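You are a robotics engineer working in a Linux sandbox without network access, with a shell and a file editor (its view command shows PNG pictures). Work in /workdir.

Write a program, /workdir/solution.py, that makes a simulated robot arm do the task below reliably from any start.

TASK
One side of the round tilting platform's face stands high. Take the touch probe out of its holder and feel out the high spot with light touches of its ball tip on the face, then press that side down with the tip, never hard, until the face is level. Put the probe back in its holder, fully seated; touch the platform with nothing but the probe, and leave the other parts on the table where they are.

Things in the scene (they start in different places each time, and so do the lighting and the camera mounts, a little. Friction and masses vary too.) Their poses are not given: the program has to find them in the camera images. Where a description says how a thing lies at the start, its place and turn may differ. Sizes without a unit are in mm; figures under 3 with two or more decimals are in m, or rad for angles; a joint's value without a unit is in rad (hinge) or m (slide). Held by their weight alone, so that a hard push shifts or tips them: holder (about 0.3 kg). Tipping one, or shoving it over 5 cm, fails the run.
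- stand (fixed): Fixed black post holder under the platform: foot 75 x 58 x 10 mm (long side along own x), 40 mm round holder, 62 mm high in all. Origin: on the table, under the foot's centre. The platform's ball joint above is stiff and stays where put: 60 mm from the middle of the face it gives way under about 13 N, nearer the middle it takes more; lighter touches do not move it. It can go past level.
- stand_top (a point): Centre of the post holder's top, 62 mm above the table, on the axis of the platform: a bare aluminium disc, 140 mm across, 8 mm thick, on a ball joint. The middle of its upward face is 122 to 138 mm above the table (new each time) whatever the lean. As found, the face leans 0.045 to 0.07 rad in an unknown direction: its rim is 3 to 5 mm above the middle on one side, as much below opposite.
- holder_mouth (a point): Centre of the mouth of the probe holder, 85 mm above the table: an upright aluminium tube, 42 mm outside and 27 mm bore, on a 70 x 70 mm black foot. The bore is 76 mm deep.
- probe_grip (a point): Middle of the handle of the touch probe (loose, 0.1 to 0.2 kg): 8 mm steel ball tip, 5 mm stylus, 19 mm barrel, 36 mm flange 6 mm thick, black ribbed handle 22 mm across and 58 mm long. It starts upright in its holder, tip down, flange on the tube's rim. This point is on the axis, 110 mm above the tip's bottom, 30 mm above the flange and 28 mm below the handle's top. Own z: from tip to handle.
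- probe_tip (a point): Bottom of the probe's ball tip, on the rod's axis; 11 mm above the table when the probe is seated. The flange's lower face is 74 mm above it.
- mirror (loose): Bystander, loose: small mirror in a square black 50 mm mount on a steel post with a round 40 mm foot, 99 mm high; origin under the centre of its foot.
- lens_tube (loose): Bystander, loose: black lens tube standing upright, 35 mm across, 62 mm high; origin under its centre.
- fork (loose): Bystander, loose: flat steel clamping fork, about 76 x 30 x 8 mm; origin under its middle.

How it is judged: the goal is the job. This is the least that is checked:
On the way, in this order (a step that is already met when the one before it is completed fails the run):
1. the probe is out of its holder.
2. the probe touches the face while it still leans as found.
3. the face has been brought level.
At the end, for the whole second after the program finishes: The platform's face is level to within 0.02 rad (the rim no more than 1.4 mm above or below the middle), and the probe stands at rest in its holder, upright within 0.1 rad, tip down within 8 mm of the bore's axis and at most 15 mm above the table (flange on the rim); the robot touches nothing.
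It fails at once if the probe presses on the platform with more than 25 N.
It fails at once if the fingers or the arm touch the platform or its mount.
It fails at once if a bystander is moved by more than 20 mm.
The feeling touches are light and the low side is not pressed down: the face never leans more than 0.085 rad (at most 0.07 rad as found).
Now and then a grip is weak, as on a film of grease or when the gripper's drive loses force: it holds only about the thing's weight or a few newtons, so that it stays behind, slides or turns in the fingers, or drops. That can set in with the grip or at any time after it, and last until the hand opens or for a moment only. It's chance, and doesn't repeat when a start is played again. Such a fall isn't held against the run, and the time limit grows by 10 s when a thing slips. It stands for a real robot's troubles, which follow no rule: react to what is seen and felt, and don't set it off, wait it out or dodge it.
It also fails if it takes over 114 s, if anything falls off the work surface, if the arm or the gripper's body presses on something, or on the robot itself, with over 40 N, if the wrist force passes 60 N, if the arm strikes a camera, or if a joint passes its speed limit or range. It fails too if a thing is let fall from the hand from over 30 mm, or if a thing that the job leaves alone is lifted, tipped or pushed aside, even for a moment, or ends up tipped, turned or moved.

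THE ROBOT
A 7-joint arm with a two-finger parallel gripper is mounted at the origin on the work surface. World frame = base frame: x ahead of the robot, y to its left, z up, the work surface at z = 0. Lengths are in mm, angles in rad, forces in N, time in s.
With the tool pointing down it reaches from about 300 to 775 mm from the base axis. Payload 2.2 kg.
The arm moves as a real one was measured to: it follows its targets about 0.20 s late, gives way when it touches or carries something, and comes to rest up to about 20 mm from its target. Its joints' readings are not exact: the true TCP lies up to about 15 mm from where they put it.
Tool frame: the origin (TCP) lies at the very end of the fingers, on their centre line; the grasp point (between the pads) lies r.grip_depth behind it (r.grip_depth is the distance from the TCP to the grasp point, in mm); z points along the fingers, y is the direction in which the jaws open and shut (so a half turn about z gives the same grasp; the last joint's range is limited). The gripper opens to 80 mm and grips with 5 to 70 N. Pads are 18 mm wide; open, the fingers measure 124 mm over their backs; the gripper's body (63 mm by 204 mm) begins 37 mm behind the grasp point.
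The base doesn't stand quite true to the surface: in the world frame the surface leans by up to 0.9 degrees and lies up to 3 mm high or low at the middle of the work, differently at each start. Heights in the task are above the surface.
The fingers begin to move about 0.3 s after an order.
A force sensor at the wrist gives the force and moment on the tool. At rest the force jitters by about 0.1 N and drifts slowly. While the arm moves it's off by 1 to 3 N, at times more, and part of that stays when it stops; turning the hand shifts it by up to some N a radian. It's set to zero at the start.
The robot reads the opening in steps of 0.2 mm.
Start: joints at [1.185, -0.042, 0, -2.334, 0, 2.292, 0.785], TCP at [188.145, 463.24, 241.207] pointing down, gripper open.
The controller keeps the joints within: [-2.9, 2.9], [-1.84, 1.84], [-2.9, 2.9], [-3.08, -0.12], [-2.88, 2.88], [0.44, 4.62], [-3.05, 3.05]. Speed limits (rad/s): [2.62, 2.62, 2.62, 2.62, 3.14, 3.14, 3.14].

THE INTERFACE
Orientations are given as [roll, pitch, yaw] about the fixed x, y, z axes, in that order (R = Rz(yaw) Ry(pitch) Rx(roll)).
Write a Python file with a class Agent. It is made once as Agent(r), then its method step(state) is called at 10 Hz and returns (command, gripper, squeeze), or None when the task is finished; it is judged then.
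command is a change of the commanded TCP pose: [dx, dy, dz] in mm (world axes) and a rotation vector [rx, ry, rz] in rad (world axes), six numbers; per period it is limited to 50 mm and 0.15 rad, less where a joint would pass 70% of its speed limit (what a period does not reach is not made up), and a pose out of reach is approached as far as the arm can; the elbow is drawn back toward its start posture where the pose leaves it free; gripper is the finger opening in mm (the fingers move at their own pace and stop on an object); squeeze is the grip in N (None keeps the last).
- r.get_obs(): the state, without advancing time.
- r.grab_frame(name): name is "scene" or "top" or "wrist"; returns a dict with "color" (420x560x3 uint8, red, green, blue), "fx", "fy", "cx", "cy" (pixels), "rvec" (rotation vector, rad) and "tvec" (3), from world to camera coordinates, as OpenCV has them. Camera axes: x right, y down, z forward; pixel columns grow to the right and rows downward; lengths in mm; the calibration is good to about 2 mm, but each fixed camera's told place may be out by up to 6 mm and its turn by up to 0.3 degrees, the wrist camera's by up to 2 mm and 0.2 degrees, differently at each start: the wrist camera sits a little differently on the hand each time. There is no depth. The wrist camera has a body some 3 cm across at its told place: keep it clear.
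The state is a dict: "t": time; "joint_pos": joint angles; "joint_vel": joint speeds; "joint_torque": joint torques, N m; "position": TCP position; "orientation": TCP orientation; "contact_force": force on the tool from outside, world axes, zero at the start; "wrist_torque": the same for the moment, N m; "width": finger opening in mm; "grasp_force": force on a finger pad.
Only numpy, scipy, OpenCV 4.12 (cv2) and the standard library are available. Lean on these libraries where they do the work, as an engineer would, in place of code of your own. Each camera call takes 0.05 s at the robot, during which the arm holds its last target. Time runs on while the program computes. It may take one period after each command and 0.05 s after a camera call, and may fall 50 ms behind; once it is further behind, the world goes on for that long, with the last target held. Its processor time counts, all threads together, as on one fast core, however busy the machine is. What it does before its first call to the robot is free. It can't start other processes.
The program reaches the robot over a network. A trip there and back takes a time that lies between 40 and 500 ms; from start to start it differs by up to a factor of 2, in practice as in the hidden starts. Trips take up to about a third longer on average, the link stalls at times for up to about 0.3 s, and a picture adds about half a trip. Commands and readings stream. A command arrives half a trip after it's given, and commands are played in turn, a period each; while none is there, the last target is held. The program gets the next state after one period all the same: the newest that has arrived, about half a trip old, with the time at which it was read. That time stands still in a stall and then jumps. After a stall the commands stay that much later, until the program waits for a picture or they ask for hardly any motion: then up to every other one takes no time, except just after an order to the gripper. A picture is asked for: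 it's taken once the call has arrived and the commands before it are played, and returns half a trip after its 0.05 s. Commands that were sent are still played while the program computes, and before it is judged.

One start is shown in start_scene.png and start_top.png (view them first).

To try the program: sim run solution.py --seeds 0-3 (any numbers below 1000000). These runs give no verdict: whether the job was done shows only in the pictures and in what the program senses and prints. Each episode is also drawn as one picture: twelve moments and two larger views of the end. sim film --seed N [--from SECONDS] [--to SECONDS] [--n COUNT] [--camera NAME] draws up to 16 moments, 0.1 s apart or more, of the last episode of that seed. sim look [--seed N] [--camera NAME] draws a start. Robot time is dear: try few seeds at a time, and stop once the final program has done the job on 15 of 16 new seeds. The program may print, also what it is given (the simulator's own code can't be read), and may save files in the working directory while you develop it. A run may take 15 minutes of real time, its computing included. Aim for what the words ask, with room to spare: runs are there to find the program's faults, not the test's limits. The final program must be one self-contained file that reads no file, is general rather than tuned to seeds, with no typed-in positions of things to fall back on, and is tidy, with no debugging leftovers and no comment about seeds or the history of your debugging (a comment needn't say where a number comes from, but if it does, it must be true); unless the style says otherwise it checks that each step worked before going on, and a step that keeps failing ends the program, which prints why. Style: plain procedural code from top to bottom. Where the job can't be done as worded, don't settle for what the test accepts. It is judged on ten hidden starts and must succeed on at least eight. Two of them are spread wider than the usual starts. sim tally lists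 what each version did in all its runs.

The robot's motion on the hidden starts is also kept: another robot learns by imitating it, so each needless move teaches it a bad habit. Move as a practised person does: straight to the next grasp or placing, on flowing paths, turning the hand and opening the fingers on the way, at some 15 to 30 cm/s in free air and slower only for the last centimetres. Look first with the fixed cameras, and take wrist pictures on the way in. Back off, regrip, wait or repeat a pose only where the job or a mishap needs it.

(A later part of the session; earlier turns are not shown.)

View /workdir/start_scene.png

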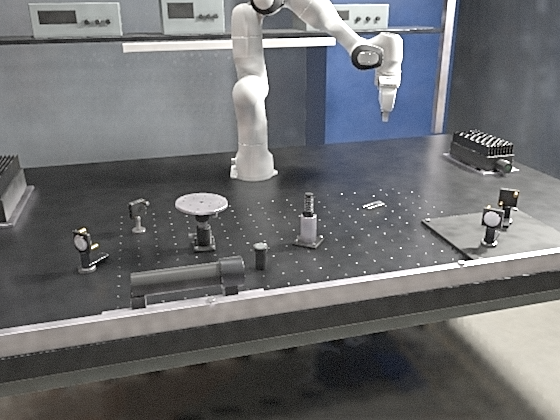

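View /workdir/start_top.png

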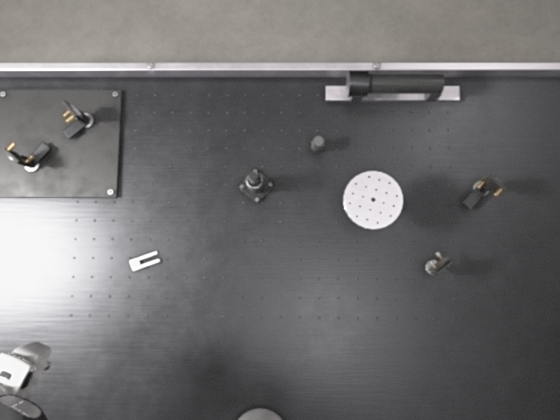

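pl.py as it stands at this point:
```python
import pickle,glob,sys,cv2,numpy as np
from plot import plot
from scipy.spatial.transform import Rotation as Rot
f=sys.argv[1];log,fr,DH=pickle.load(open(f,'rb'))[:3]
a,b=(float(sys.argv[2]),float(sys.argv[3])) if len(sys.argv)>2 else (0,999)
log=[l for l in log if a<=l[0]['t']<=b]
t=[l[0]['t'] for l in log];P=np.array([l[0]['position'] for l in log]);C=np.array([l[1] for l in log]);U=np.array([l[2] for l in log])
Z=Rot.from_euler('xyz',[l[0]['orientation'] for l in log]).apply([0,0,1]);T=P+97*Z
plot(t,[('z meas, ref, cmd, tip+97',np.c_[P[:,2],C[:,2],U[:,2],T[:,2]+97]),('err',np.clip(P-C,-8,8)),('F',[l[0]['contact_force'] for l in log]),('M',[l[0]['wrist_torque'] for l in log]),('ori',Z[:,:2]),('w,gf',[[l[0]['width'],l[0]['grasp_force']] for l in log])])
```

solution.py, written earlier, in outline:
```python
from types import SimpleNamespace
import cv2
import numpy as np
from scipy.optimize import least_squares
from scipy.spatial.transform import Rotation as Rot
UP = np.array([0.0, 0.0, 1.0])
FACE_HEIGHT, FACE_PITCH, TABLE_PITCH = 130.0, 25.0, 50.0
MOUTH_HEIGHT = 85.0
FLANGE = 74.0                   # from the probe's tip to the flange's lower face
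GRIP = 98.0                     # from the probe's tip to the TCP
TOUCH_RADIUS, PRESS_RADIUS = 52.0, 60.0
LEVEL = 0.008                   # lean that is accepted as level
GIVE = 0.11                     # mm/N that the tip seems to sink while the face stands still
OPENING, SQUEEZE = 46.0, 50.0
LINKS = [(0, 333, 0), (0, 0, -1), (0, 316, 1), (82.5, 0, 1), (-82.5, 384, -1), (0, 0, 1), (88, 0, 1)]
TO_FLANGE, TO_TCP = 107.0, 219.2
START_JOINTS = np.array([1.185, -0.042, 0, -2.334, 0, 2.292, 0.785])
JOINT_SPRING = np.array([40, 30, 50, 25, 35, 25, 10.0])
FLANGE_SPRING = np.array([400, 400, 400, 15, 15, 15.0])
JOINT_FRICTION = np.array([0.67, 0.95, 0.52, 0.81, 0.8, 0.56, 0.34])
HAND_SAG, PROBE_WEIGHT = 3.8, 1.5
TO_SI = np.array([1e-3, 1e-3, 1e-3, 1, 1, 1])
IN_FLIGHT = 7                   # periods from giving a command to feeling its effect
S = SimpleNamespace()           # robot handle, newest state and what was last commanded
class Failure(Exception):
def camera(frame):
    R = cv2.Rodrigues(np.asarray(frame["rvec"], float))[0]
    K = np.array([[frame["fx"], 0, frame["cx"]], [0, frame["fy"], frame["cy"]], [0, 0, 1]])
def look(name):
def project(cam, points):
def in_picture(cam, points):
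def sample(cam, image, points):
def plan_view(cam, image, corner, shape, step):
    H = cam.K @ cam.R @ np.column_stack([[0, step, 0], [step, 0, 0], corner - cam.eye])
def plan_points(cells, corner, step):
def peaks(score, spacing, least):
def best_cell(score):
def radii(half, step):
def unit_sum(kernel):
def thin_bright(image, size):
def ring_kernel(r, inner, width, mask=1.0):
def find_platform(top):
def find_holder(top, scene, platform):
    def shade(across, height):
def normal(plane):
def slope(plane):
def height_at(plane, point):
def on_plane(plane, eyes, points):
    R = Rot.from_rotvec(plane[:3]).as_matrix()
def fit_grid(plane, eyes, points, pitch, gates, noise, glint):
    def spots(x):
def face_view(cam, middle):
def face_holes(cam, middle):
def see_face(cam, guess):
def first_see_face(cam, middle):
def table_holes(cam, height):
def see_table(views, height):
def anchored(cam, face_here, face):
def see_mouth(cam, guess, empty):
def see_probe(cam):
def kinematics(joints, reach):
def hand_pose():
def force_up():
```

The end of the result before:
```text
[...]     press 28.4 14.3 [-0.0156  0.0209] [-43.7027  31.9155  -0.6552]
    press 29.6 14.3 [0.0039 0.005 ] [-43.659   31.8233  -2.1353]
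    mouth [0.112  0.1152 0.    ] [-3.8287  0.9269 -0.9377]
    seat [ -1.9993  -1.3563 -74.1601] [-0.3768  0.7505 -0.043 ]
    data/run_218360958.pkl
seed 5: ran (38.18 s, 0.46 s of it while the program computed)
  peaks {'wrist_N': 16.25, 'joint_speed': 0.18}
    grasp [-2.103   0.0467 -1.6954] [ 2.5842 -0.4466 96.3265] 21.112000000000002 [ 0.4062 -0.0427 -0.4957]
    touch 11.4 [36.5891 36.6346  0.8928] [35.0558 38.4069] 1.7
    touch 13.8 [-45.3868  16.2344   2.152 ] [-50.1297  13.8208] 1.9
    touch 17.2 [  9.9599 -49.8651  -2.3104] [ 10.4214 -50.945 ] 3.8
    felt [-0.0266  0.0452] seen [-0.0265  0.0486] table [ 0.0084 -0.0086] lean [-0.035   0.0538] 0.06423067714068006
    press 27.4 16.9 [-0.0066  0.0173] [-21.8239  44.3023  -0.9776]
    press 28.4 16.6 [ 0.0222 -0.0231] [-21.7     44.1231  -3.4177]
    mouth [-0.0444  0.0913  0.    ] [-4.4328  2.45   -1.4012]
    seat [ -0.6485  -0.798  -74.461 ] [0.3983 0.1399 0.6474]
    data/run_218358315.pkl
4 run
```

```bash
cd /workdir; python3 pl.py data/run_218358315.pkl 4 36; cp p.png p1.png; python3 - <<'E'
import pickle,numpy as np
from scipy.spatial.transform import Rotation as Rot
np.set_printoptions(precision=2,suppress=True,linewidth=170)
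log,fr,_=pickle.load(open('data/run_218358315.pkl','rb'))
for s,r,c in log:
    if 19<s['t']<29.5:
        R=Rot.from_euler('xyz',s['orientation']);print(round(s['t'],2),s['position']+R.apply([2.6,-.4,96.3]),r-[0,0,96.3],c[:3]-r,s['contact_force'],s['joint_vel'][[1,3,5]]*100)
E
```

View /workdir/p1.png

```text
19.1 [ 422.69 -266.91  131.42] [ 417.61 -268.11  130.36] [ 5.96 -1.43  3.42] [ 0.39 -0.41 -1.69] [ 1.17 -0.39  1.89]
19.2 [ 422.89 -267.06  130.96] [ 417.61 -268.11  129.76] [ 5.96 -1.44  3.4 ] [ 0.4  -0.25 -1.49] [ 1.17 -0.16  1.37]
19.31 [ 423.19 -267.26  130.73] [ 417.61 -268.11  129.16] [ 5.96 -1.45  3.38] [ 0.5  -0.24 -0.7 ] [ 0.12 -0.16  1.11]
19.4 [ 423.35 -267.37  130.74] [ 417.61 -268.11  128.56] [ 5.96 -1.47  3.36] [ 0.28 -0.28 -0.69] [0.39 0.12 0.96]
19.5 [ 423.52 -267.48  130.66] [ 417.61 -268.11  127.96] [ 5.96 -1.48  3.34] [ 0.37 -0.32 -0.58] [ 0.18 -0.02  1.01]
19.6 [ 423.73 -267.63  130.63] [ 417.61 -268.11  127.23] [ 5.95 -1.49  3.32] [ 0.45 -0.21 -0.03] [-0.05 -0.13  1.05]
19.68 [ 423.87 -267.71  130.57] [ 417.61 -268.11  125.5 ] [ 5.94 -1.49  3.29] [ 0.48 -0.04  0.29] [ 0.02 -0.13  0.76]
19.79 [ 424.04 -267.86  130.49] [ 417.61 -268.11  123.42] [ 5.91 -1.51  3.26] [ 0.41 -0.15  0.78] [ 0.14 -0.33  1.11]
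19.89 [ 424.18 -267.98  130.46] [ 417.61 -268.11  121.69] [ 5.89 -1.54  3.24] [ 0.32 -0.11  0.86] [ 0.03 -0.2   1.04]
20.01 [ 424.37 -268.1   130.38] [ 417.61 -268.11  120.96] [ 5.88 -1.58  3.23] [ 0.01 -0.49  1.38] [ 0.18 -0.3   1.29]
20.1 [ 424.58 -268.26  130.23] [ 417.61 -268.11  120.61] [ 5.88 -1.59  3.23] [-0.01 -0.15  2.4 ] [ 0.18 -0.51  2.47]
20.16 [ 424.84 -268.4   130.16] [ 417.61 -268.11  120.26] [ 5.88 -1.6   3.22] [-0.05 -0.24  2.88] [ 0.14 -0.75  2.98]
20.3 [ 425.48 -268.9   130.  ] [ 417.61 -268.11  119.91] [ 5.87 -1.61  3.21] [-0.23  0.1   4.36] [ 0.24 -0.6   2.92]
20.38 [ 425.77 -269.11  129.93] [ 417.61 -268.11  119.56] [ 5.87 -1.62  3.2 ] [ 0.02 -0.07  4.48] [-0.07 -0.58  2.11]
20.5 [ 425.99 -269.28  129.89] [ 417.61 -268.11  119.21] [ 5.87 -1.62  3.19] [-0.12  0.04  4.82] [ 0.09 -0.38  0.93]
20.58 [ 426.17 -269.37  129.89] [ 417.61 -268.11  118.86] [ 5.86 -1.63  3.18] [-0.14  0.1   4.98] [ 0.12 -0.16  0.89]
20.68 [ 426.27 -269.44  129.85] [ 417.61 -268.11  118.51] [ 5.86 -1.64  3.18] [-0.14  0.01  5.17] [0.17 0.03 0.69]
20.8 [ 426.34 -269.5   129.8 ] [ 417.61 -268.11  118.16] [ 5.86 -1.65  3.17] [-0.32 -0.06  5.33] [ 0.04 -0.37  0.83]
20.89 [ 426.47 -269.56  129.79] [ 417.61 -268.11  117.81] [ 5.85 -1.65  3.16] [-0.22  0.03  5.63] [ 0.06 -0.37  0.23]
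20.98 [ 426.56 -269.62  129.77] [ 417.61 -268.11  117.46] [ 5.85 -1.66  3.16] [-0.07  0.02  5.83] [ 0.15 -0.05  0.73]
21.09 [ 426.67 -269.68  129.76] [ 417.61 -268.11  117.11] [ 5.85 -1.66  3.15] [-0.29 -0.05  6.03] [-0.08 -0.02  0.33]
21.2 [ 426.77 -269.77  129.74] [ 417.61 -268.11  116.76] [ 5.84 -1.67  3.14] [-0.06 -0.2   6.31] [ 0.12 -0.24  0.59]
21.29 [ 426.89 -269.75  129.72] [ 417.61 -268.11  116.41] [ 5.84 -1.68  3.14] [-0.12 -0.11  6.46] [ 0.11 -0.1   0.37]
21.38 [ 426.97 -269.84  129.68] [ 417.61 -268.11  116.06] [ 5.83 -1.68  3.13] [-0.12 -0.05  6.94] [0.14 0.03 0.58]
21.5 [ 427.02 -269.84  129.64] [ 417.61 -268.11  115.71] [ 5.83 -1.69  3.13] [-0.42  0.1   6.85] [-0.04 -0.11  0.49]
21.57 [ 427.13 -269.94  129.66] [ 417.61 -268.11  115.35] [ 5.82 -1.69  3.12] [-0.28  0.13  7.09] [ 0.24 -0.11  0.62]
21.71 [ 427.25 -269.94  129.59] [ 417.61 -268.11  115.  ] [ 5.82 -1.7   3.12] [-0.5   0.16  7.06] [ 0.02 -0.34  0.59]
21.8 [ 427.35 -270.03  129.57] [ 417.61 -268.11  114.65] [ 5.81 -1.7   3.11] [-0.14  0.17  7.55] [ 0.02 -0.05  0.7 ]
21.9 [ 427.43 -270.08  129.57] [ 417.61 -268.11  114.3 ] [ 5.81 -1.71  3.11] [-0.35  0.02  7.49] [ 0.11 -0.12  0.58]
22.01 [ 427.59 -270.13  129.54] [ 417.61 -268.11  113.95] [ 5.8  -1.71  3.11] [-0.44  0.07  7.73] [-0.02 -0.26  0.58]
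22.07 [ 427.63 -270.19  129.53] [ 417.61 -268.11  113.6 ] [ 5.8  -1.72  3.1 ] [-0.3   0.18  7.91] [-0.2  -0.16  0.5 ]
22.19 [ 427.78 -270.21  129.47] [ 417.61 -268.11  113.25] [ 5.79 -1.72  3.1 ] [-0.5   0.18  8.05] [ 0.04 -0.06  0.73]
22.26 [ 427.82 -270.27  129.47] [ 417.61 -268.11  112.9 ] [ 5.79 -1.73  3.1 ] [-0.57  0.27  8.33] [ 0.08 -0.1   0.48]
22.4 [ 427.95 -270.34  129.45] [ 417.61 -268.11  112.55] [ 5.78 -1.73  3.09] [-0.67  0.26  8.54] [-0.06 -0.1   0.74]
22.49 [ 428.   -270.36  129.39] [ 417.61 -268.11  112.2 ] [ 5.77 -1.73  3.09] [-0.64  0.3   8.87] [ 0.13 -0.3   0.57]
22.6 [ 428.17 -270.48  129.4 ] [ 417.61 -268.11  111.85] [ 5.77 -1.74  3.09] [-0.56  0.19  9.15] [ 0.14 -0.03  0.9 ]
22.69 [ 428.26 -270.52  129.4 ] [ 417.61 -268.11  111.5 ] [ 5.76 -1.74  3.08] [-0.73  0.22  8.99] [0.04 0.02 0.7 ]
22.79 [ 428.37 -270.55  129.39] [ 417.61 -268.11  111.15] [ 5.76 -1.75  3.08] [-0.64  0.16  9.13] [ 0.05 -0.23  0.91]
22.91 [ 428.48 -270.61  129.36] [ 417.61 -268.11  110.8 ] [ 5.75 -1.75  3.08] [-0.75  0.36  9.34] [-0.01 -0.24  0.48]
23.0 [ 428.53 -270.68  129.33] [ 417.61 -268.11  110.45] [ 5.74 -1.75  3.07] [-0.7   0.17  9.4 ] [-0.04 -0.37  0.86]
23.09 [ 428.67 -270.75  129.31] [ 417.61 -268.11  110.1 ] [ 5.74 -1.76  3.07] [-0.82  0.28  9.8 ] [ 0.07 -0.11  0.37]
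23.19 [ 428.76 -270.8   129.33] [ 417.61 -268.11  109.75] [ 5.73 -1.76  3.07] [-0.87  0.47  9.87] [-0.11 -0.17  0.75]
23.26 [ 428.82 -270.84  129.28] [ 417.61 -268.11  109.4 ] [ 5.73 -1.76  3.07] [-0.97  0.32  9.96] [0.01 0.02 0.61]
23.4 [ 428.95 -270.85  129.22] [ 417.61 -268.11  109.05] [ 5.72 -1.77  3.07] [-0.85  0.09 10.36] [-0.18 -0.25  0.75]
23.5 [ 429.07 -270.98  129.21] [ 417.61 -268.11  108.7 ] [ 5.72 -1.76  3.06] [-0.69  0.35 10.66] [-0.11 -0.24  0.71]
23.61 [ 429.19 -271.05  129.24] [ 417.61 -268.11  108.35] [ 5.71 -1.77  3.06] [-1.08  0.11 10.57] [-0.17 -0.09  0.45]
23.69 [ 429.26 -271.06  129.18] [ 417.61 -268.11  108.  ] [ 5.7  -1.78  3.06] [-0.92  0.28 10.84] [ 0.17 -0.23  0.81]
23.79 [ 429.35 -271.1   129.15] [ 417.61 -268.11  107.65] [ 5.69 -1.8   3.06] [-0.99  0.23 11.15] [0.09 0.03 0.37]
23.86 [ 429.42 -271.17  129.15] [ 417.61 -268.11  107.3 ] [ 5.66 -1.83  3.05] [-1.15  0.28 11.11] [-0.02 -0.26  0.91]
24.0 [ 429.6  -271.29  129.14] [ 417.61 -268.11  106.95] [ 5.64 -1.86  3.05] [-1.    0.2  11.31] [ 0.03 -0.03  0.4 ]
24.1 [ 429.69 -271.3   129.12] [ 417.61 -268.11  106.6 ] [ 5.61 -1.9   3.05] [-1.07  0.08 11.45] [ 0.03 -0.04  1.09]
24.19 [ 429.8  -271.36  129.1 ] [ 417.61 -268.11  106.25] [ 5.58 -1.95  3.04] [-1.05  0.28 11.79] [0.14 0.03 0.62]
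24.3 [ 429.89 -271.46  129.1 ] [ 417.61 -268.11  105.9 ] [ 5.54 -2.01  3.04] [-1.15  0.32 12.  ] [0.07 0.05 0.88]
24.4 [ 430.   -271.51  129.06] [ 417.61 -268.11  105.55] [ 5.5  -2.07  3.04] [-1.18  0.56 12.08] [ 0.06 -0.08  0.57]
24.49 [ 430.07 -271.59  129.04] [ 417.61 -268.11  105.19] [ 5.46 -2.14  3.03] [-1.35  0.2  12.39] [-0.03 -0.28  1.11]
24.59 [ 430.18 -271.64  129.01] [ 417.61 -268.11  104.84] [ 5.41 -2.21  3.02] [-1.22  0.31 12.45] [ 0.07 -0.02  0.58]
24.7 [ 430.31 -271.76  129.01] [ 417.61 -268.11  104.49] [ 5.37 -2.29  3.02] [-1.15  0.39 12.56] [ 0.19 -0.24  0.79]
24.8 [ 430.4  -271.83  128.98] [ 417.61 -268.11  104.14] [ 5.29 -2.41  3.01] [-1.15  0.48 12.91] [ 0.03 -0.05  0.37]
24.9 [ 430.46 -271.94  128.96] [ 417.61 -268.11  103.79] [ 5.1  -2.7   3.01] [-1.    0.35 13.26] [ 0.18 -0.16  0.73]
24.98 [ 430.62 -271.94  128.95] [ 417.61 -268.11  103.44] [ 5.07 -2.74  3.01] [-1.17  0.52 13.38] [ 0.1  -0.15  0.49]
25.11 [ 430.67 -272.04  128.87] [ 417.61 -268.11  103.09] [ 5.07 -2.74  3.01] [-0.8   0.48 13.48] [0.11 0.14 0.67]
25.21 [ 430.77 -272.15  128.89] [ 417.61 -268.11  102.74] [ 5.07 -2.75  3.  ] [-0.94  0.36 13.65] [0.02 0.04 0.56]
25.3 [ 430.86 -272.3   128.87] [ 417.61 -268.11  102.39] [ 5.06 -2.75  3.  ] [-0.93  0.6  13.93] [ 0.14 -0.07  0.63]
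25.38 [ 430.91 -272.39  128.83] [ 417.61 -268.11  102.04] [ 5.06 -2.75  2.99] [-0.95  0.72 13.96] [ 0.26 -0.08  0.52]
25.48 [ 431.05 -272.46  128.84] [ 417.61 -268.11  101.69] [ 5.06 -2.75  2.99] [-0.99  0.58 14.31] [-0.05 -0.07  0.56]
25.57 [ 431.12 -272.64  128.82] [ 417.61 -268.11  101.34] [ 5.05 -2.75  2.99] [-0.99  0.74 14.46] [-0.02 -0.05  0.61]
25.71 [ 431.31 -272.7   128.79] [ 417.61 -268.11  100.99] [ 5.05 -2.76  2.98] [-0.95  0.9  14.86] [ 0.15 -0.07  0.82]
25.8 [ 431.36 -272.78  128.76] [ 417.61 -268.11  100.64] [ 5.04 -2.76  2.98] [-1.19  0.73 14.61] [-0.06 -0.13  0.57]
25.91 [ 431.47 -272.85  128.69] [ 417.61 -268.11  100.29] [ 5.04 -2.76  2.98] [-1.17  0.84 15.  ] [ 0.08 -0.16  0.74]
25.99 [ 431.53 -272.94  128.69] [ 417.61 -268.11   99.94] [ 5.04 -2.76  2.97] [-1.15  0.82 15.23] [ 0.09 -0.12  0.48]
26.1 [ 431.65 -273.    128.6 ] [ 417.61 -268.11   99.59] [ 5.03 -2.76  2.97] [-1.15  0.82 15.37] [0.32 0.08 0.74]
26.16 [ 431.65 -273.02  128.55] [ 417.61 -268.11   99.24] [ 5.03 -2.77  2.97] [-1.36  1.19 15.4 ] [ 0.14 -0.28  0.43]
26.31 [ 431.71 -272.98  128.33] [ 417.61 -268.11   98.89] [ 5.03 -2.77  2.96] [-1.27  0.99 15.47] [ 0.05 -0.47  0.65]
26.4 [ 431.73 -272.95  128.25] [ 417.61 -268.11   98.54] [ 5.02 -2.77  2.96] [-1.27  0.96 15.8 ] [ 0.26 -0.35  0.46]
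26.5 [ 431.7  -272.9   128.03] [ 417.61 -268.11   98.19] [ 5.02 -2.77  2.96] [-0.94  1.23 15.8 ] [ 0.4  -0.32  0.6 ]
26.6 [ 431.7  -272.86  127.84] [ 417.61 -268.11   97.84] [ 5.01 -2.77  2.96] [-1.21  1.17 15.87] [ 0.23 -0.28  0.55]
26.68 [ 431.68 -272.81  127.66] [ 417.61 -268.11   97.84] [ 4.98 -2.77  3.  ] [-1.3   1.22 16.01] [ 0.18 -0.27  0.59]
26.8 [ 431.62 -272.69  127.33] [ 417.61 -268.11   97.84] [ 4.94 -2.76  3.05] [-1.43  1.28 15.85] [ 0.22 -0.37  0.51]
26.9 [ 431.62 -272.58  127.07] [ 417.61 -268.11   97.84] [ 4.91 -2.75  3.09] [-1.2   1.5  16.09] [ 0.37 -0.39  0.54]
27.0 [ 431.56 -272.46  126.76] [ 417.61 -268.11   97.67] [ 5.01 -2.77  2.96] [-1.19  1.37 16.24] [ 0.33 -0.53  0.53]
27.48 [ 431.1  -271.95  125.51] [ 417.61 -268.11   97.29] [ 5.01 -2.77  2.96] [-1.09  1.31 15.54] [ 0.29 -0.26  0.08]
27.54 [ 431.08 -271.9   125.37] [ 417.61 -268.11   96.92] [ 5.   -2.77  2.95] [-1.2   1.52 15.47] [ 0.37 -0.11  0.11]
27.69 [ 430.95 -271.82  125.07] [ 417.61 -268.11   96.75] [ 5.   -2.78  2.95] [-1.13  1.4  15.35] [ 0.43 -0.07  0.12]
27.78 [ 430.98 -271.75  124.89] [ 417.61 -268.11   96.75] [ 4.96 -2.77  2.99] [-1.33  1.42 15.09] [ 0.26 -0.15  0.36]
27.88 [ 431.02 -271.69  124.7 ] [ 417.61 -268.11   96.75] [ 4.93 -2.76  3.03] [-1.42  1.51 15.26] [ 0.4  -0.09  0.47]
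27.96 [ 430.93 -271.58  124.41] [ 417.61 -268.11   96.75] [ 4.9  -2.76  3.07] [-1.21  1.66 15.56] [ 0.35 -0.21  0.58]
28.05 [ 430.94 -271.54  124.23] [ 417.61 -268.11   99.87] [ 4.46 -1.97  6.61] [-1.38  1.86 15.71] [ 0.42 -0.4   0.33]
28.53 [ 430.56 -271.16  123.17] [ 417.61 -268.11  107.47] [ 4.14 -1.01 10.25] [-1.39  1.51 14.9 ] [ 0.1  -0.16  0.11]
28.63 [ 430.51 -271.03  122.99] [ 417.61 -268.11  116.95] [ 3.84 -0.17 13.3 ] [-1.24  1.91 14.79] [ 0.13 -0.15  0.03]
28.73 [ 430.49 -271.02  122.89] [ 419.58 -265.53  125.6 ] [ 3.87  0.27 13.34] [-1.16  1.7  14.35] [0.05 0.16 0.15]
28.82 [ 430.48 -270.97  122.87] [ 425.12 -258.28  130.74] [ 3.79  0.65 13.39] [-1.13  1.53 13.91] [-0.12  0.04 -0.11]
28.93 [ 430.34 -270.74  123.35] [ 433.76 -246.98  130.96] [ 5.22  0.46 11.61] [-0.99  0.12  8.72] [-1.7  -0.02 -6.  ]
29.01 [ 429.01 -269.94  123.86] [ 445.04 -232.22  130.41] [ 7.39 -0.26  9.48] [ 0.33 -0.79  2.43] [ -1.23   3.05 -13.35]
29.13 [ 426.92 -267.62  124.36] [ 458.5  -214.6   129.76] [ 8.33 -0.15  8.08] [ 0.14 -0.83 -1.98] [ -0.28   4.24 -16.21]
29.23 [ 427.23 -263.97  125.42] [ 473.68 -194.73  129.02] [8.   0.35 8.23] [ 0.32 -0.55 -2.01] [ -1.74   5.58 -12.65]
29.33 [ 432.42 -256.62  127.93] [ 490.12 -173.22  128.21] [7.96 0.74 8.25] [-0.31 -0.82 -1.18] [ 0.12  6.43 -5.85]
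29.43 [ 441.49 -245.07  129.93] [ 507.35 -150.67  127.37] [7.9  1.16 8.29] [-0.97 -0.64 -2.13] [0.08 4.42 0.22]
```

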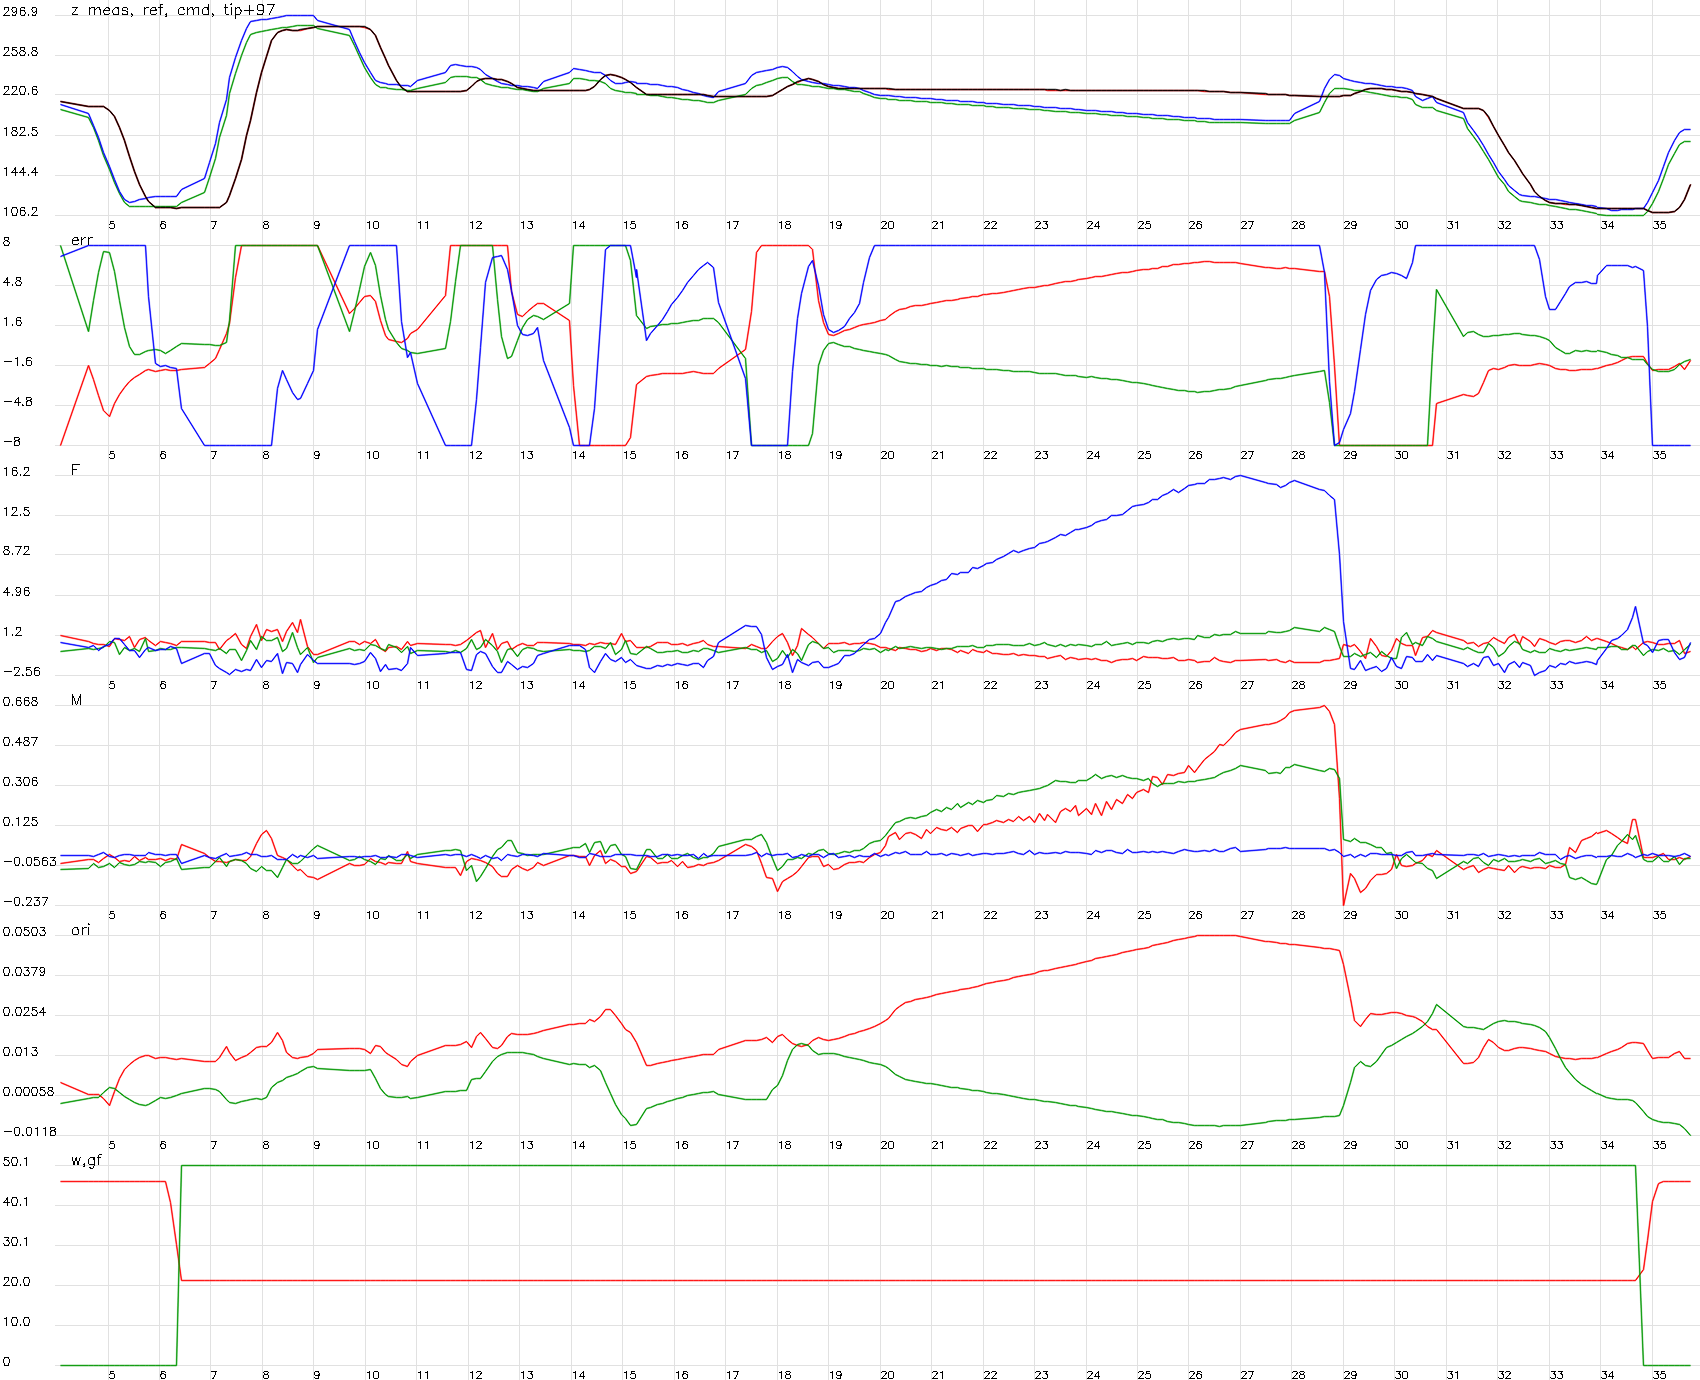

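```bash
cd /workdir; cat > t8.py <<'E'
import pickle,glob
from solution import *
np.set_printoptions(precision=2,suppress=True,linewidth=170)
rows=[]
for f in sorted(glob.glob('data/run_*'))[:4]:
    log,fr,_=pickle.load(open(f,'rb'));g=[x for x in fr if x[3]=='grasp'][0];cam=camera(g[1]);R=Rot.from_euler('xyz',g[2]['orientation'])
    m=SimpleNamespace(R=cam.R@R.as_matrix(),K=cam.K,eye=R.inv().apply(cam.eye-g[2]['position']));print(m.eye)
    w=[g]+[x for x in fr if x[3]=='job'][2:]+[x for x in fr if x[3]=='feel_face'][-1:]+[x for x in fr if x[3]=='press'][-1:]+[x for x in fr if x[3]=='put_back'];row=[]
    for x in w:
        im=cv2.resize((255*(x[1]['color'][225:420,225:355,::-1]/255)**.6).astype(np.uint8),None,fx=3,fy=3,interpolation=cv2.INTER_CUBIC);a=np.linspace(-1.6,1.6,13)
        for r,h in((0,4),(18,74),(11,80)):
            for p in project(m,np.c_[r*np.cos(a),r*np.sin(a),97-h+0*a]): cv2.circle(im,tuple(((p-[225,225])*3+1).astype(int)),2,(0,0,255),-1)
        row.append(im)
    rows.append(np.hstack(row))
cv2.imwrite('m.png',np.vstack(rows[:3]))
E
python3 t8.py
```

View /workdir/m.png

```text
[ 82.91  -2.78 -92.21]
[ 83.06  -2.76 -92.26]
[ 83.06  -2.74 -92.21]
[ 83.05  -2.71 -92.22]
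```

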